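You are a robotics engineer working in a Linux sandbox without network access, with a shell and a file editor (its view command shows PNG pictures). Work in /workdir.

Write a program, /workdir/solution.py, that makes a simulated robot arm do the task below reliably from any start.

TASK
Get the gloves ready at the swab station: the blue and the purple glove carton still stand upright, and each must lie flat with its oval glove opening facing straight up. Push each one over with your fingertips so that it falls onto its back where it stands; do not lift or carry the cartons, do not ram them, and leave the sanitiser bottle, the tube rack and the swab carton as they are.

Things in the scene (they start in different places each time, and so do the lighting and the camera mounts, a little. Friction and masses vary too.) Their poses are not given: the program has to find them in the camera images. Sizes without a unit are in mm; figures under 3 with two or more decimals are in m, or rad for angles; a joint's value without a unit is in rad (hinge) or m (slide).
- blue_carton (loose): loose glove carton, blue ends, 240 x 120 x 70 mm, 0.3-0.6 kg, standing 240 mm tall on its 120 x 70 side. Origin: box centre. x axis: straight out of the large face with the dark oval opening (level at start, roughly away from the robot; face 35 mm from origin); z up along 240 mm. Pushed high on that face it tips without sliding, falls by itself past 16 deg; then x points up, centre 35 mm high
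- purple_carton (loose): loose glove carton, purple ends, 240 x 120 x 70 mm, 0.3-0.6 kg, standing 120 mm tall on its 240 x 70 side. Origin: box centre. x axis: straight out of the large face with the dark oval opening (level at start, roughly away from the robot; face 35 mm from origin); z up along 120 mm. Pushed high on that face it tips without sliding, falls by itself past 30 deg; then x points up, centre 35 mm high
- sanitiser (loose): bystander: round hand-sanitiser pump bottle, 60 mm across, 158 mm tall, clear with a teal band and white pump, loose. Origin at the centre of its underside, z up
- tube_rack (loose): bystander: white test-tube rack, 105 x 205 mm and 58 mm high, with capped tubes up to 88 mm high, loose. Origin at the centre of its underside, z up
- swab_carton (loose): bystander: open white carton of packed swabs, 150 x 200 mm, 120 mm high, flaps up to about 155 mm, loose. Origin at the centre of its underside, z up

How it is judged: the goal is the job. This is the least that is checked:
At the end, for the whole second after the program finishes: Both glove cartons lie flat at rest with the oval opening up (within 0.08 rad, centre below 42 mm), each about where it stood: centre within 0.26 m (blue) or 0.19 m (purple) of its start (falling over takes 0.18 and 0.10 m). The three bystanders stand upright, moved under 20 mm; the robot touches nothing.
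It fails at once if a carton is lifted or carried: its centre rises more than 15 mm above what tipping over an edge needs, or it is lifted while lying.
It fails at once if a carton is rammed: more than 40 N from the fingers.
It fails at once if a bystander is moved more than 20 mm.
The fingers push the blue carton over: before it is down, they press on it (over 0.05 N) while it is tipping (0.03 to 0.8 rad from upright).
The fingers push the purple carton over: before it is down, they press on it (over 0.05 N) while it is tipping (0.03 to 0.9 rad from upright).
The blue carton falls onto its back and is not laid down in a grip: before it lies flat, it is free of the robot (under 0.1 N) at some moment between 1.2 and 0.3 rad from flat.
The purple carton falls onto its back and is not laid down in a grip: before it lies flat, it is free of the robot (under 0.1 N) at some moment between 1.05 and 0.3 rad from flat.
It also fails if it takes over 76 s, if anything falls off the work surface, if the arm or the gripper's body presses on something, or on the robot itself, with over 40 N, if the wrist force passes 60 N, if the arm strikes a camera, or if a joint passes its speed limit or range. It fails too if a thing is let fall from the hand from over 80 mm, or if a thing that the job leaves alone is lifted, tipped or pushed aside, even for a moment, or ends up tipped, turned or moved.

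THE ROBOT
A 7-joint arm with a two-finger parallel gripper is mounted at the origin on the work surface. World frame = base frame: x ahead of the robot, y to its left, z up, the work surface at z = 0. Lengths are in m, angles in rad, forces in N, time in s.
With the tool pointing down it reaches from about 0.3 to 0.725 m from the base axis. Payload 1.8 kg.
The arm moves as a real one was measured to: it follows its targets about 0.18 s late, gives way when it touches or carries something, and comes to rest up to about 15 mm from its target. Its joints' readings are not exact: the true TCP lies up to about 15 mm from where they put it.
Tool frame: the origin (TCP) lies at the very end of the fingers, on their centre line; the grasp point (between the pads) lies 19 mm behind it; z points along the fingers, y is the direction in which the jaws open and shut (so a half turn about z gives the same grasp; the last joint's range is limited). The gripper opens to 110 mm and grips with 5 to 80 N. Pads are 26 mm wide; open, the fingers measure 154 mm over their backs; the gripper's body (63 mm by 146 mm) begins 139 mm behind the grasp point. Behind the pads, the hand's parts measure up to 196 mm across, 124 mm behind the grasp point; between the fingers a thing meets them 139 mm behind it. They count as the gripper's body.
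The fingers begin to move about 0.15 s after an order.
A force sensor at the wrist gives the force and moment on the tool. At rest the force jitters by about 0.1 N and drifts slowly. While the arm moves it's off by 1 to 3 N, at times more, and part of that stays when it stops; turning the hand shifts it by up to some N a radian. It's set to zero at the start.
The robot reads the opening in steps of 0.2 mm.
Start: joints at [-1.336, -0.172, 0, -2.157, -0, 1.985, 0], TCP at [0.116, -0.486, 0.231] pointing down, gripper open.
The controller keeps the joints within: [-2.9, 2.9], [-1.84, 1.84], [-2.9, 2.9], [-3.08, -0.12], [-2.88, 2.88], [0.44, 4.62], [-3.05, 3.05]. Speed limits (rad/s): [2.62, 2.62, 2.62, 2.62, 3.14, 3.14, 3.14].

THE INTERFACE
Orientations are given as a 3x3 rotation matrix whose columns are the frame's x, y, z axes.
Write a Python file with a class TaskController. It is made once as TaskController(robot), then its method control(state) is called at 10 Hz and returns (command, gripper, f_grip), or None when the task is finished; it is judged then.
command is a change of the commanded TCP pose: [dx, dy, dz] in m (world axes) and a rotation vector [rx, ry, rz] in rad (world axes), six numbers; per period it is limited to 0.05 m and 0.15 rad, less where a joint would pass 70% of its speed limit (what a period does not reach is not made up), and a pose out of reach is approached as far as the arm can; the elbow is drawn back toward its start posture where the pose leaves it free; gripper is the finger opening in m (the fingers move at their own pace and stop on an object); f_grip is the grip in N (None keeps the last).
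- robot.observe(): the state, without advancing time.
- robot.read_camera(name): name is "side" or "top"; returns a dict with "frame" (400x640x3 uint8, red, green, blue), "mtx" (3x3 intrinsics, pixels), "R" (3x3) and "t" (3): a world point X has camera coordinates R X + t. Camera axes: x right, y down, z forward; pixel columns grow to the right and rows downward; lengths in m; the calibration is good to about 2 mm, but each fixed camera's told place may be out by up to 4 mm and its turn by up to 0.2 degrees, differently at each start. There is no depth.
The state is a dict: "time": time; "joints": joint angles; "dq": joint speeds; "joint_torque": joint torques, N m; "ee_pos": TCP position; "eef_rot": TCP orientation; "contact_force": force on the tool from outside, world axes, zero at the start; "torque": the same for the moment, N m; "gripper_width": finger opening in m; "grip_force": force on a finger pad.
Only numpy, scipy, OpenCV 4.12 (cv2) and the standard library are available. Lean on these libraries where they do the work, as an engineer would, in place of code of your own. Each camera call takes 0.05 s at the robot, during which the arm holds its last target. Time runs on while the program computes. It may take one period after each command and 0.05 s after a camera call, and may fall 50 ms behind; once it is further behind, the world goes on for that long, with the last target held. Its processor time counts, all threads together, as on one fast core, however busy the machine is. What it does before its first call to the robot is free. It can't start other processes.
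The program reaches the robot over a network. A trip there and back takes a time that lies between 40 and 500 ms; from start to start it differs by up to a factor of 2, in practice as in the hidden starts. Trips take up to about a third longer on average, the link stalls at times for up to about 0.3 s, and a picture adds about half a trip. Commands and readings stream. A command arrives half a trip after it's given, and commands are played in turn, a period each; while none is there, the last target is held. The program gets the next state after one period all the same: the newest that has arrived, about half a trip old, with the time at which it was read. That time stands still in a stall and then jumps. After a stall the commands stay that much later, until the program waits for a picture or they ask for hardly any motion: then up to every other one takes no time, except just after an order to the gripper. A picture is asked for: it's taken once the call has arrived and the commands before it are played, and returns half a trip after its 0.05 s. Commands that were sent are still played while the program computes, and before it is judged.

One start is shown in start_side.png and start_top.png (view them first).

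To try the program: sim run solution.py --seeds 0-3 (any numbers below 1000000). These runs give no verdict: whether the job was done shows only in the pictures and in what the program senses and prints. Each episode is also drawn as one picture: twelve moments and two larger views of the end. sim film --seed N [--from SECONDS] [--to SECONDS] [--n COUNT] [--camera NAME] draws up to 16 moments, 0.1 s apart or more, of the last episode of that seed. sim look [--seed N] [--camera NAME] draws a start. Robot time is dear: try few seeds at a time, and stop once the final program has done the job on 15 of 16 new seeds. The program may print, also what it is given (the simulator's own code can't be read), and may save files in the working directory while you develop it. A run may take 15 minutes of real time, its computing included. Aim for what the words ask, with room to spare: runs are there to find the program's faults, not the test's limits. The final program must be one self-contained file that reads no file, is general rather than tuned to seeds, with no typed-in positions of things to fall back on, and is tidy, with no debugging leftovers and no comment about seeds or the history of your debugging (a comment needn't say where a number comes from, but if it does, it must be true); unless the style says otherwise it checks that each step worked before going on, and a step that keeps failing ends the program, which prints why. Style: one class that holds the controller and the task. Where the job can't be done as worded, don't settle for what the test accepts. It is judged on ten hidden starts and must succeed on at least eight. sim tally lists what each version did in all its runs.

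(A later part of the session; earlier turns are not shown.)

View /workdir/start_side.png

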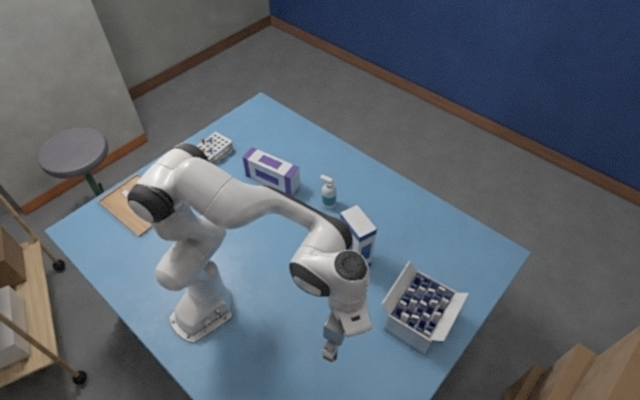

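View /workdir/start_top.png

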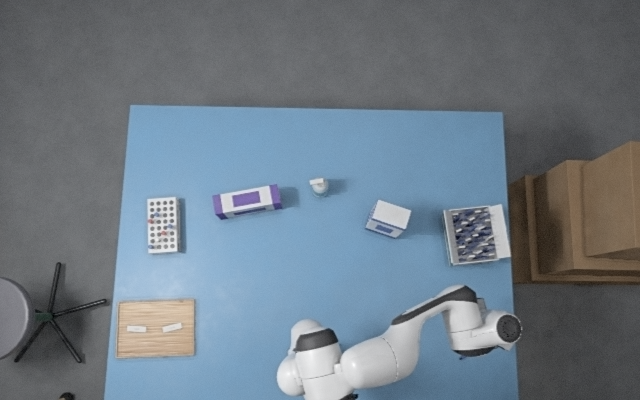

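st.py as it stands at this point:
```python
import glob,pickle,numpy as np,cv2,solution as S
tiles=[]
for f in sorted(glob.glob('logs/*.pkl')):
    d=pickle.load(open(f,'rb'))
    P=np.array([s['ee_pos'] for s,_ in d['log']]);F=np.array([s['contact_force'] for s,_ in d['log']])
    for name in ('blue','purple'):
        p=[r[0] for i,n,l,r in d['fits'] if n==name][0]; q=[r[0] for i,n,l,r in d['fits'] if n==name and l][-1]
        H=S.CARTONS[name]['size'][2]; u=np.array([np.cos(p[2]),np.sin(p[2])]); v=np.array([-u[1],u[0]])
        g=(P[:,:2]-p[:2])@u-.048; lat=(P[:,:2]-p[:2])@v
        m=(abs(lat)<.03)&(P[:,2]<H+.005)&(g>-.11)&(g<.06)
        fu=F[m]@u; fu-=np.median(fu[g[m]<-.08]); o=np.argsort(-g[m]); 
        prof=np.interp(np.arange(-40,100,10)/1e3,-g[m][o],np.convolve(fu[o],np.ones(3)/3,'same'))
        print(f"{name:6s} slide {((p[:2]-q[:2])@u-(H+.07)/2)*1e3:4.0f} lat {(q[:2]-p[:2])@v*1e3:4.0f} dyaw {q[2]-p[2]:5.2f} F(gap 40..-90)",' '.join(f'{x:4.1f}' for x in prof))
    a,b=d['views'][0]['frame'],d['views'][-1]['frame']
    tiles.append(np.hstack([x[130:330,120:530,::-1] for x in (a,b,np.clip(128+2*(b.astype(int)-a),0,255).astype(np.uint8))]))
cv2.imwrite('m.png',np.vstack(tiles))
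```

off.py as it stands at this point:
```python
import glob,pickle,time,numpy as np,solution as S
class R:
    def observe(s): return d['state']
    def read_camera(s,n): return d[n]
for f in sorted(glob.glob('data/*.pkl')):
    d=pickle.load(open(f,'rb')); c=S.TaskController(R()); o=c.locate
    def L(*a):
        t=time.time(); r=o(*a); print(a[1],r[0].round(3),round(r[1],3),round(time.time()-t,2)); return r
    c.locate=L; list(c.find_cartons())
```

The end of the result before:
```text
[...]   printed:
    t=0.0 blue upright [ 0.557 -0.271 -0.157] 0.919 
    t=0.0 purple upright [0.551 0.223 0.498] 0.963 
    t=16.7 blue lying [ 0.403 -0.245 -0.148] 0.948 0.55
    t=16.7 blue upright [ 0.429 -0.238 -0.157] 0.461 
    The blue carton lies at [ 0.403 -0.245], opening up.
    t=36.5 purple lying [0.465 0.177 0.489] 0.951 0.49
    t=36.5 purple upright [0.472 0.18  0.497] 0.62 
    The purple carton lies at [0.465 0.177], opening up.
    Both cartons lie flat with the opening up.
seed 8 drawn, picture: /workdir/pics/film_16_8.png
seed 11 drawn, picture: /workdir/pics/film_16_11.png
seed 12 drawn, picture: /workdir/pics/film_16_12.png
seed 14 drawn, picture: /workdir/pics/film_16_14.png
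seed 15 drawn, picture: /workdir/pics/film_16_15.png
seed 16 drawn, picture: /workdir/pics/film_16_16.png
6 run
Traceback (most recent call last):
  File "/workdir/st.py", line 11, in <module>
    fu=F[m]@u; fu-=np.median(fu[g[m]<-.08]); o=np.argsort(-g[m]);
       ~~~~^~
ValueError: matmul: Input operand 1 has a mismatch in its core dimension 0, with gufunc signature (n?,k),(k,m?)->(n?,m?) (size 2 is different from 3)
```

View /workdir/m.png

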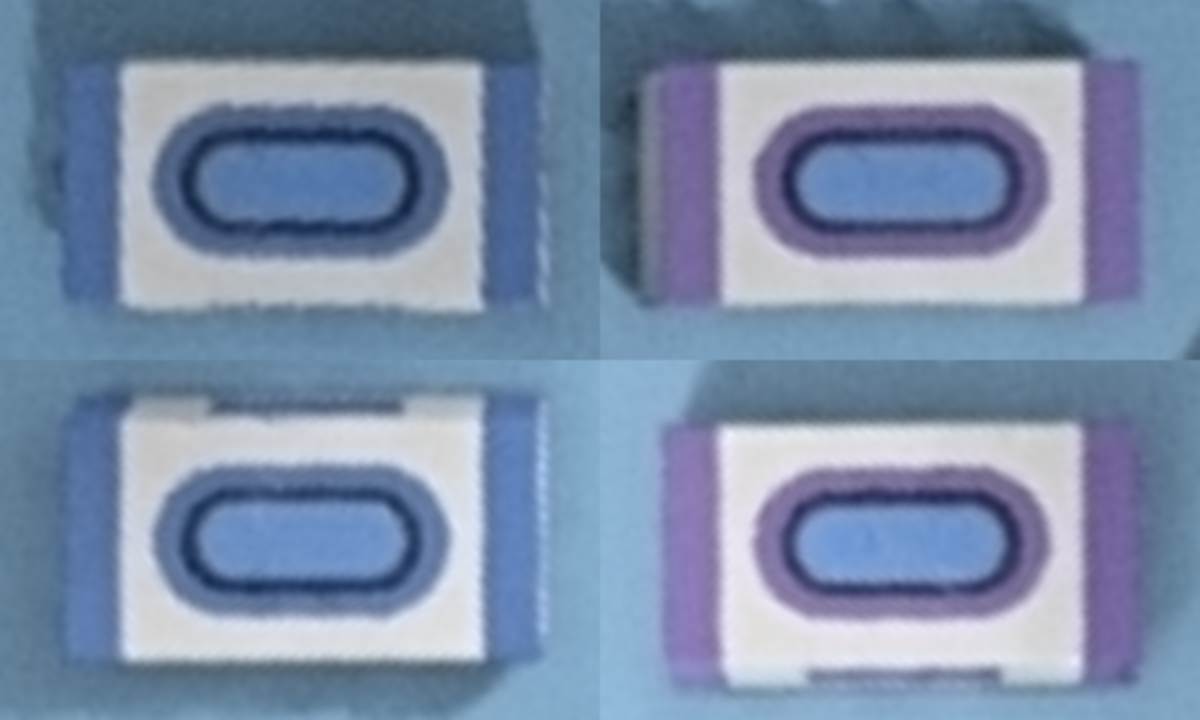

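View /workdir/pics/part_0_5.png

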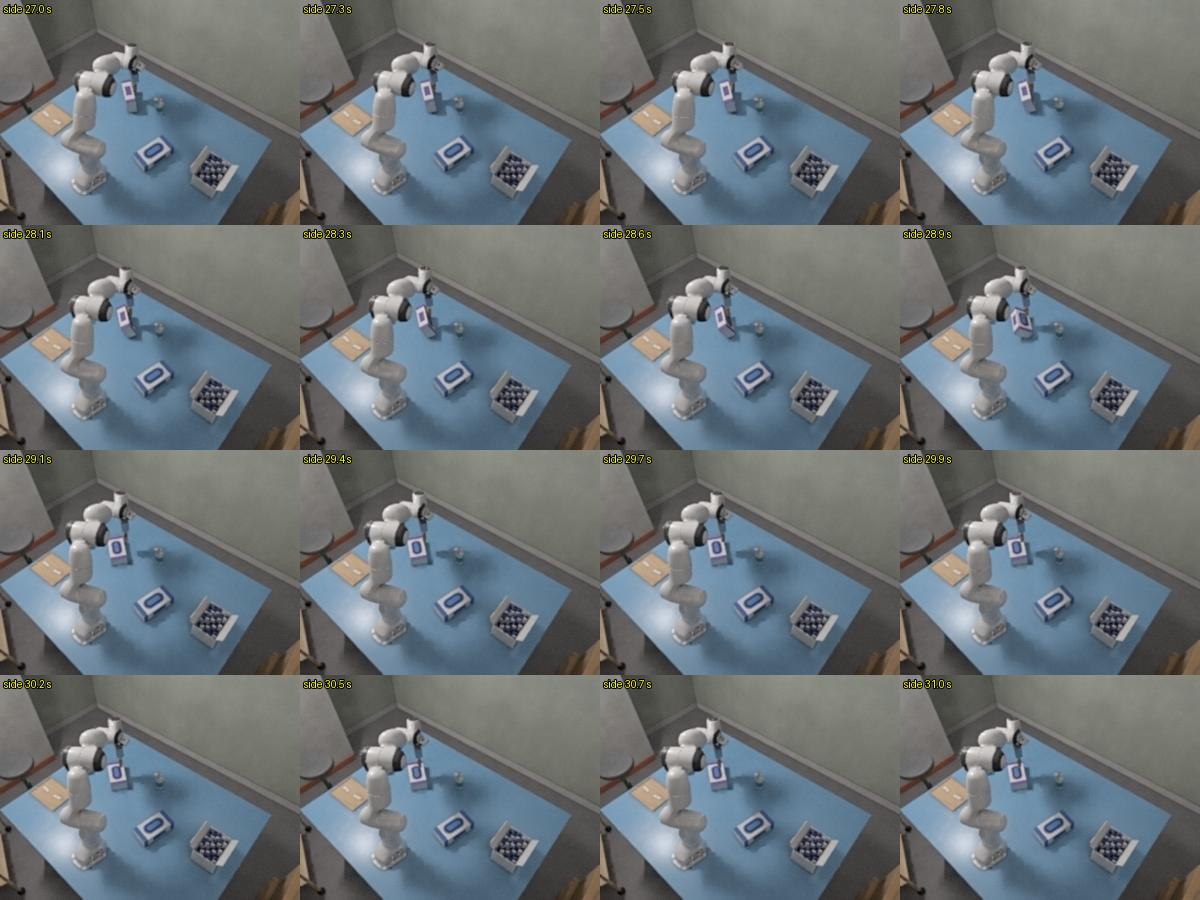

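```bash
cd /workdir; sed -i 's/fu=F\[m\]@u/fu=F[m][:,:2]@u/' st.py; python3 st.py
```

View /workdir/m.png

```text
blue   slide   -1 lat    4 dyaw -0.02 F(gap 40..-90)  0.1  0.3  0.1  0.2  1.0  0.9  0.8  0.7  0.3  0.0  0.1  0.1 -0.0 -0.1
purple slide    1 lat    0 dyaw  0.00 F(gap 40..-90)  0.2 -0.0 -0.0  0.7  1.9  1.5  1.0  0.6  0.2  0.1  0.2  0.2  0.2 -0.1
blue   slide    1 lat    4 dyaw -0.02 F(gap 40..-90)  0.1 -0.0  0.0  0.1  0.3  1.0  1.0  0.5  0.5  0.5  0.1  0.2  0.0  0.0
purple slide    2 lat   -1 dyaw  0.01 F(gap 40..-90)  0.0  0.2  0.1  0.8  1.1  1.1  0.9  0.5  0.2 -0.1  0.0  0.2  0.1 -0.1
blue   slide    0 lat   -4 dyaw  0.03 F(gap 40..-90)  0.2  0.2  0.2  0.9  0.6  0.3  0.3  0.2  0.2  0.0 -0.1  0.2 -0.1  0.1
purple slide    1 lat    0 dyaw -0.00 F(gap 40..-90)  0.2  0.2 -0.0  0.8  1.0  1.0  0.8  0.4  0.0  0.0 -0.2 -0.0 -0.0  0.1
blue   slide   -0 lat    0 dyaw -0.00 F(gap 40..-90) -0.2  0.1 -0.1  0.1  0.3  0.4  0.2  0.3  0.0 -0.1  0.1  0.1  0.1 -0.0
purple slide    2 lat    0 dyaw -0.00 F(gap 40..-90)  0.3  0.1  0.1  0.5  1.0  1.1  0.9  0.7  0.5  0.2  0.2  0.1  0.1  0.2
blue   slide   -1 lat   -1 dyaw  0.01 F(gap 40..-90)  0.0 -0.2  0.3  0.7  0.4  0.3  0.4  0.0 -0.0 -0.1 -0.1 -0.2 -0.2  0.2
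purple slide    1 lat    1 dyaw -0.00 F(gap 40..-90)  0.1  0.1  0.3  0.1  1.4  1.2  1.0  0.7  0.4  0.2  0.3  0.1  0.0 -0.0
blue   slide    1 lat    1 dyaw  0.01 F(gap 40..-90)  0.2  0.3 -0.1 -0.0  0.6  0.4  0.4  0.1  0.1  0.2  0.2 -0.1 -0.1  0.0
purple slide    2 lat    1 dyaw -0.01 F(gap 40..-90)  0.3  0.3  0.2  0.7  1.7  1.3  1.1  0.7  0.2 -0.3  0.1  0.1  0.0 -0.1
```

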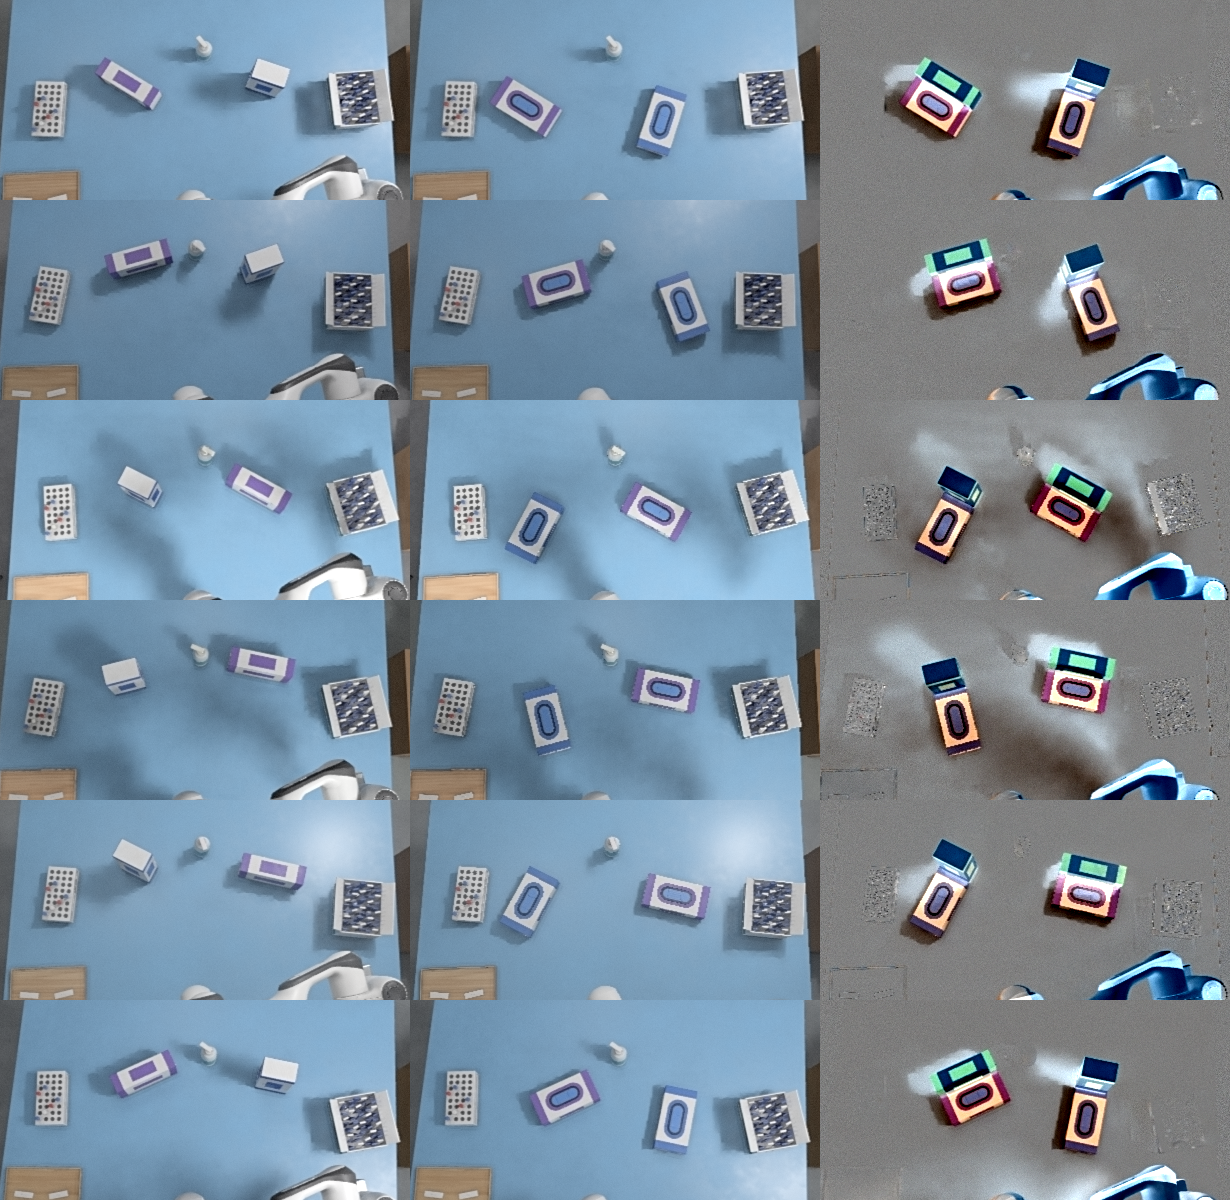

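```bash
cd /workdir; for s in $(seq 200 239); do sim look --seed $s --camera top; done | awk '{print $2}' > looks.txt
cat > off2.py <<'E'
import glob,pickle,numpy as np,cv2,solution as S
d=pickle.load(open(sorted(glob.glob('data/*.pkl'))[0],'rb'))
class R:
    def observe(s): return d['state']
    def read_camera(s,n): return d[n]
res=[]
for f in open('looks.txt').read().split():
    d['top']['frame']=np.ascontiguousarray(cv2.imread(f)[...,::-1]); c=S.TaskController(R()); o=c.locate
    def L(*a):
        r=o(*a); v=a[0]; rot,ce=c.placement(a[1],r[0],False); im=v['frame'][...,::-1].copy(); h=np.array(S.CARTONS[a[1]]['size'])/2
        q=c.project(v,(np.array([[1,1,1],[1,-1,1],[-1,-1,1],[-1,1,1]])*h)@rot.T+ce); x,y=q.mean(0).astype(int)-50
        im=cv2.resize(im[y:y+100,x:x+100],None,fx=2,fy=2); 
        for p in (q-(x,y))*2+.5: cv2.circle(im,tuple(np.int32(p.round())),2,(0,0,255),-1)
        cv2.putText(im,f'{r[1]:.2f}',(2,14),0,.5,(0,0,0)); res.append((r[1],im)); return r
    c.locate=L
    try: list(c.find_cartons())
    except RuntimeError as e: print(f,e)
res.sort(key=lambda e:e[0]); print(np.round([r[0] for r in res],2))
cv2.imwrite('m.png',np.vstack([np.hstack([r[1] for r in res[i:i+6]]) for i in (0,6,12)]))
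E
python3 off2.py
cat dev.py - > retry.py <<'E'
    def reach_in(s, start, path):
        s.n=getattr(s,'n',0)+1
        if s.n==2: path=[path[0],path[0]+0.5*(path[1]-path[0])]; path.append(start)
        yield from super().reach_in(start,path)
E
sim run retry.py --seeds 20
```

View /workdir/m.png

```text
[0.85 0.86 0.87 0.88 0.88 0.9  0.9  0.91 0.91 0.91 0.91 0.91 0.92 0.92
 0.92 0.92 0.92 0.92 0.92 0.92 0.92 0.93 0.93 0.93 0.93 0.93 0.93 0.93
 0.93 0.93 0.94 0.94 0.94 0.94 0.94 0.94 0.94 0.94 0.94 0.94 0.94 0.94
 0.94 0.94 0.94 0.95 0.95 0.95 0.95 0.95 0.95 0.95 0.95 0.95 0.95 0.95
 0.95 0.95 0.96 0.96 0.96 0.96 0.96 0.96 0.96 0.96 0.96 0.96 0.96 0.97
 0.97 0.97 0.97 0.97 0.97 0.97 0.97 0.98 0.98 0.98]
seed 20: ran (60.48 s, 0.8 s of it while the program computed)
  peaks (forces smoothed over 0.04 s; joint_speed as a share of its limit): {'wrist_N': 1.63, 'joint_speed': 0.22}
  printed:
    t=0.0 blue upright [ 0.53  -0.266  0.03 ] 0.972 
    t=0.0 purple upright [0.512 0.225 0.683] 0.967 
    t=16.7 blue lying [ 0.375 -0.27   0.024] 0.954 0.63
    t=16.7 blue upright [ 0.406 -0.249  0.008] 0.47 
    The blue carton lies at [ 0.375 -0.27 ], opening up.
    t=38.5 purple lying [0.505 0.22  0.676] 0.62 1.68
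    t=38.5 purple upright [0.512 0.225 0.68 ] 0.962 
    The purple carton still stands.
    t=58.6 purple lying [0.436 0.164 0.685] 0.956 0.41
    t=58.6 purple upright [0.442 0.17  0.683] 0.614 
    The purple carton lies at [0.436 0.164], opening up.
    Both cartons lie flat with the opening up.
seed 20 drawn, picture: /workdir/pics/film_17_20.png
1 run
```

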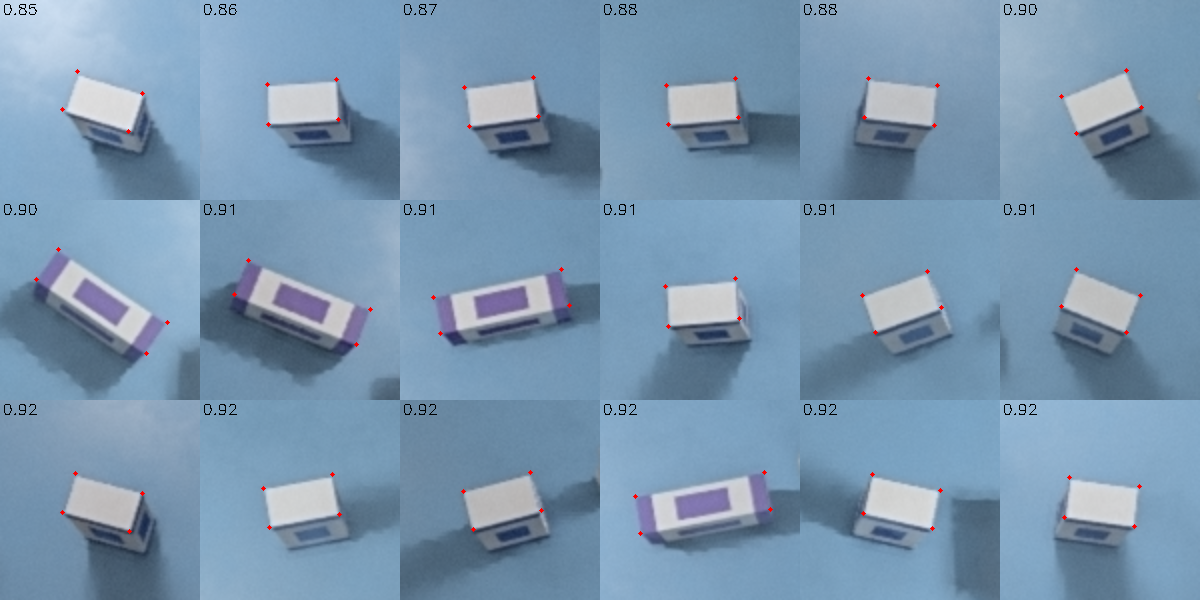

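```bash
cd /workdir; awk 'length>110' solution.py; sim run solution.py --seeds 1000-1007 | tee f1.txt
```

```text
seed 1000: ran (39.08 s, 1.47 s of it while the program computed)
  peaks (forces smoothed over 0.04 s; joint_speed as a share of its limit): {'wrist_N': 1.44, 'joint_speed': 0.21}
  printed:
    The blue carton lies at [ 0.403 -0.205], opening up.
    The purple carton lies at [0.46  0.209], opening up.
    Both cartons lie flat with the opening up.
seed 1001: ran (38.23 s, 1.61 s of it while the program computed)
  peaks (forces smoothed over 0.04 s; joint_speed as a share of its limit): {'wrist_N': 2.18, 'joint_speed': 0.23}
  printed:
    The blue carton lies at [0.414 0.144], opening up.
    The purple carton lies at [ 0.404 -0.203], opening up.
    Both cartons lie flat with the opening up.
seed 1002: ran (41.23 s, 1.24 s of it while the program computed)
  peaks (forces smoothed over 0.04 s; joint_speed as a share of its limit): {'wrist_N': 3.93, 'joint_speed': 0.22}
  printed:
    The blue carton lies at [ 0.368 -0.217], opening up.
    The purple carton lies at [0.444 0.269], opening up.
    Both cartons lie flat with the opening up.
seed 1003: ran (40.85 s, 0.61 s of it while the program computed)
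  peaks (forces smoothed over 0.04 s; joint_speed as a share of its limit): {'wrist_N': 3.19, 'joint_speed': 0.22}
  printed:
    The blue carton lies at [0.354 0.193], opening up.
    The purple carton lies at [ 0.488 -0.23 ], opening up.
    Both cartons lie flat with the opening up.
seed 1004: ran (39.5 s, 1.55 s of it while the program computed)
  peaks (forces smoothed over 0.04 s; joint_speed as a share of its limit): {'wrist_N': 1.29, 'joint_speed': 0.22}
  printed:
    The blue carton lies at [0.32 0.22], opening up.
    The purple carton lies at [ 0.46  -0.225], opening up.
    Both cartons lie flat with the opening up.
seed 1005: ran (42.28 s, 1.62 s of it while the program computed)
  peaks (forces smoothed over 0.04 s; joint_speed as a share of its limit): {'wrist_N': 1.56, 'joint_speed': 0.22}
  printed:
    The blue carton lies at [0.33  0.236], opening up.
    The purple carton lies at [ 0.488 -0.204], opening up.
    Both cartons lie flat with the opening up.
seed 1006: ran (41.18 s, 1.52 s of it while the program computed)
  peaks (forces smoothed over 0.04 s; joint_speed as a share of its limit): {'wrist_N': 1.63, 'joint_speed': 0.21}
  printed:
    The blue carton lies at [ 0.434 -0.205], opening up.
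    The purple carton lies at [0.425 0.257], opening up.
    Both cartons lie flat with the opening up.
seed 1007: ran (39.55 s, 1.81 s of it while the program computed)
  peaks (forces smoothed over 0.04 s; joint_speed as a share of its limit): {'wrist_N': 1.52, 'joint_speed': 0.21}
  printed:
    The blue carton lies at [ 0.405 -0.165], opening up.
    The purple carton lies at [0.392 0.289], opening up.
    Both cartons lie flat with the opening up.
seed 1000 drawn, picture: /workdir/pics/film_25_1000.png
seed 1001 drawn, picture: /workdir/pics/film_25_1001.png
seed 1002 drawn, picture: /workdir/pics/film_25_1002.png
seed 1003 drawn, picture: /workdir/pics/film_25_1003.png
seed 1004 drawn, picture: /workdir/pics/film_25_1004.png
seed 1005 drawn, picture: /workdir/pics/film_25_1005.png
seed 1006 drawn, picture: /workdir/pics/film_25_1006.png
seed 1007 drawn, picture: /workdir/pics/film_25_1007.png
8 run
```

```bash
cd /workdir; sim run solution.py --seeds 1008-1015 | tee f2.txt
cat > fin.py <<'E'
import cv2,glob,subprocess,numpy as np
T=[]
for s in range(1000,1016):
    a=cv2.imread(subprocess.check_output(f'sim look --seed {s} --camera top',shell=True,text=True).split()[-1])
    f=cv2.imread(glob.glob(f'pics/film_*_{s}.png')[0]); b=f[675:,:600]
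    k=450/400; a=cv2.resize(a,None,fx=k,fy=k)[:,60:660]
    g=lambda x:cv2.cvtColor(x,cv2.COLOR_BGR2GRAY)
    ov=np.dstack([g(a),g(a),g(b)])
    t=np.hstack([b[150:350,70:530],ov[150:350,70:530]]).copy(); cv2.putText(t,str(s),(2,14),0,.5,(0,255,255)); T.append(t)
cv2.imwrite('m.png',np.vstack([np.hstack(T[i:i+2]) for i in range(0,16,2)]))
E
python3 fin.py; sim tally
```

View /workdir/m.png

```text
seed 1008: ran (39.93 s, 0.96 s of it while the program computed)
  peaks (forces smoothed over 0.04 s; joint_speed as a share of its limit): {'wrist_N': 1.85, 'joint_speed': 0.2}
  printed:
    The blue carton lies at [ 0.48  -0.281], opening up.
    The purple carton lies at [0.429 0.312], opening up.
    Both cartons lie flat with the opening up.
seed 1009: ran (38.19 s, 1.32 s of it while the program computed)
  peaks (forces smoothed over 0.04 s; joint_speed as a share of its limit): {'wrist_N': 1.33, 'joint_speed': 0.22}
  printed:
    The blue carton lies at [0.33 0.25], opening up.
    The purple carton lies at [ 0.491 -0.23 ], opening up.
    Both cartons lie flat with the opening up.
seed 1010: ran (42.37 s, 1.36 s of it while the program computed)
  peaks (forces smoothed over 0.04 s; joint_speed as a share of its limit): {'wrist_N': 1.19, 'joint_speed': 0.22}
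  printed:
    The blue carton lies at [ 0.449 -0.291], opening up.
    The purple carton lies at [0.387 0.224], opening up.
    Both cartons lie flat with the opening up.
seed 1011: ran (37.58 s, 0.88 s of it while the program computed)
  peaks (forces smoothed over 0.04 s; joint_speed as a share of its limit): {'wrist_N': 2.57, 'joint_speed': 0.22}
  printed:
    The blue carton lies at [ 0.355 -0.176], opening up.
    The purple carton lies at [0.447 0.179], opening up.
    Both cartons lie flat with the opening up.
seed 1012: ran (39.46 s, 0.57 s of it while the program computed)
  peaks (forces smoothed over 0.04 s; joint_speed as a share of its limit): {'wrist_N': 1.35, 'joint_speed': 0.23}
  printed:
    The blue carton lies at [0.38  0.195], opening up.
    The purple carton lies at [ 0.466 -0.176], opening up.
    Both cartons lie flat with the opening up.
seed 1013: ran (40.95 s, 1.25 s of it while the program computed)
  peaks (forces smoothed over 0.04 s; joint_speed as a share of its limit): {'wrist_N': 1.35, 'joint_speed': 0.23}
  printed:
    The blue carton lies at [0.429 0.214], opening up.
    The purple carton lies at [ 0.474 -0.259], opening up.
    Both cartons lie flat with the opening up.
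seed 1014: ran (42.13 s, 1.21 s of it while the program computed)
  peaks (forces smoothed over 0.04 s; joint_speed as a share of its limit): {'wrist_N': 1.49, 'joint_speed': 0.22}
  printed:
    The blue carton lies at [ 0.409 -0.319], opening up.
    The purple carton lies at [0.439 0.223], opening up.
    Both cartons lie flat with the opening up.
seed 1015: ran (39.28 s, 0.92 s of it while the program computed)
  peaks (forces smoothed over 0.04 s; joint_speed as a share of its limit): {'wrist_N': 2.4, 'joint_speed': 0.21}
  printed:
    The blue carton lies at [ 0.333 -0.191], opening up.
    The purple carton lies at [0.429 0.217], opening up.
    Both cartons lie flat with the opening up.
seed 1008 drawn, picture: /workdir/pics/film_33_1008.png
seed 1009 drawn, picture: /workdir/pics/film_33_1009.png
seed 1010 drawn, picture: /workdir/pics/film_33_1010.png
seed 1011 drawn, picture: /workdir/pics/film_33_1011.png
seed 1012 drawn, picture: /workdir/pics/film_33_1012.png
seed 1013 drawn, picture: /workdir/pics/film_33_1013.png
seed 1014 drawn, picture: /workdir/pics/film_33_1014.png
seed 1015 drawn, picture: /workdir/pics/film_33_1015.png
8 run
version 1, cap.py: 6 runs, on seeds 0-5; peak wrist force 0 N, highest fall 0 mm, largest shift of a thing to be left alone 0 mm
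version 2, dev.py: 2 runs, on seeds 0-1; peak wrist force 1 N, highest fall 41 mm, largest shift of a thing to be left alone 0 mm
version 3, dev.py: 2 runs, on seeds 4-5; peak wrist force 3 N, highest fall 46 mm, largest shift of a thing to be left alone 0 mm
version 4, dev.py: 6 runs, on seeds 8,11-12,14-16; peak wrist force 4 N, highest fall 45 mm, largest shift of a thing to be left alone 0 mm
version 5, retry.py: 1 runs, on seeds 20; peak wrist force 2 N, highest fall 35 mm, largest shift of a thing to be left alone 0 mm
version 6, solution.py as it stands: 16 runs, on seeds 1000-1015; peak wrist force 4 N, highest fall 45 mm, largest shift of a thing to be left alone 0 mm
```

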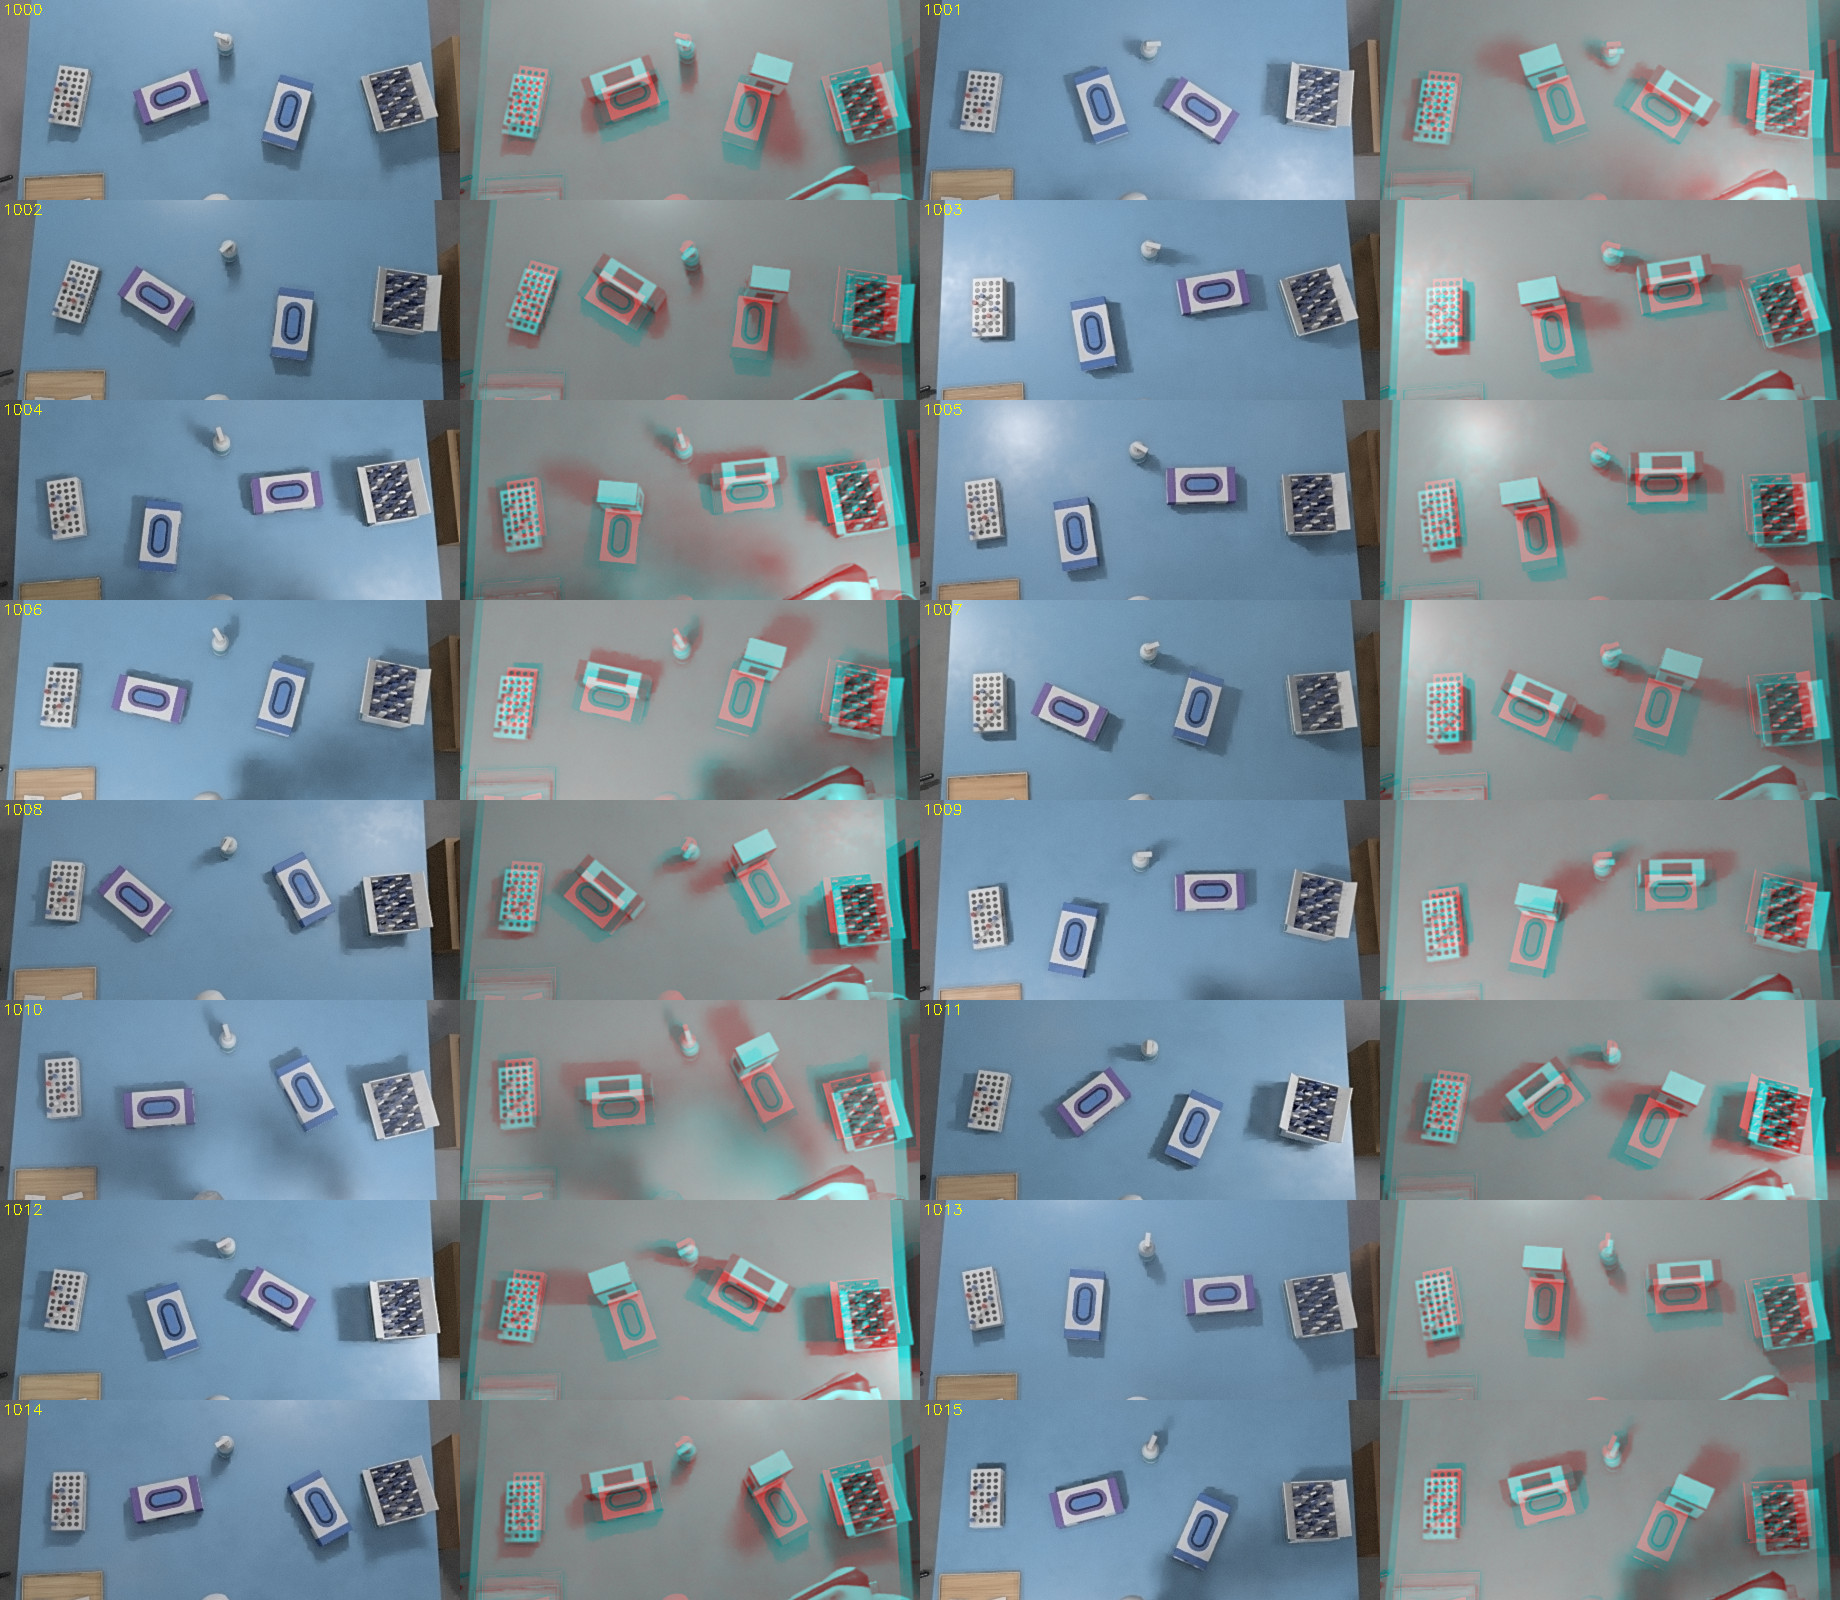

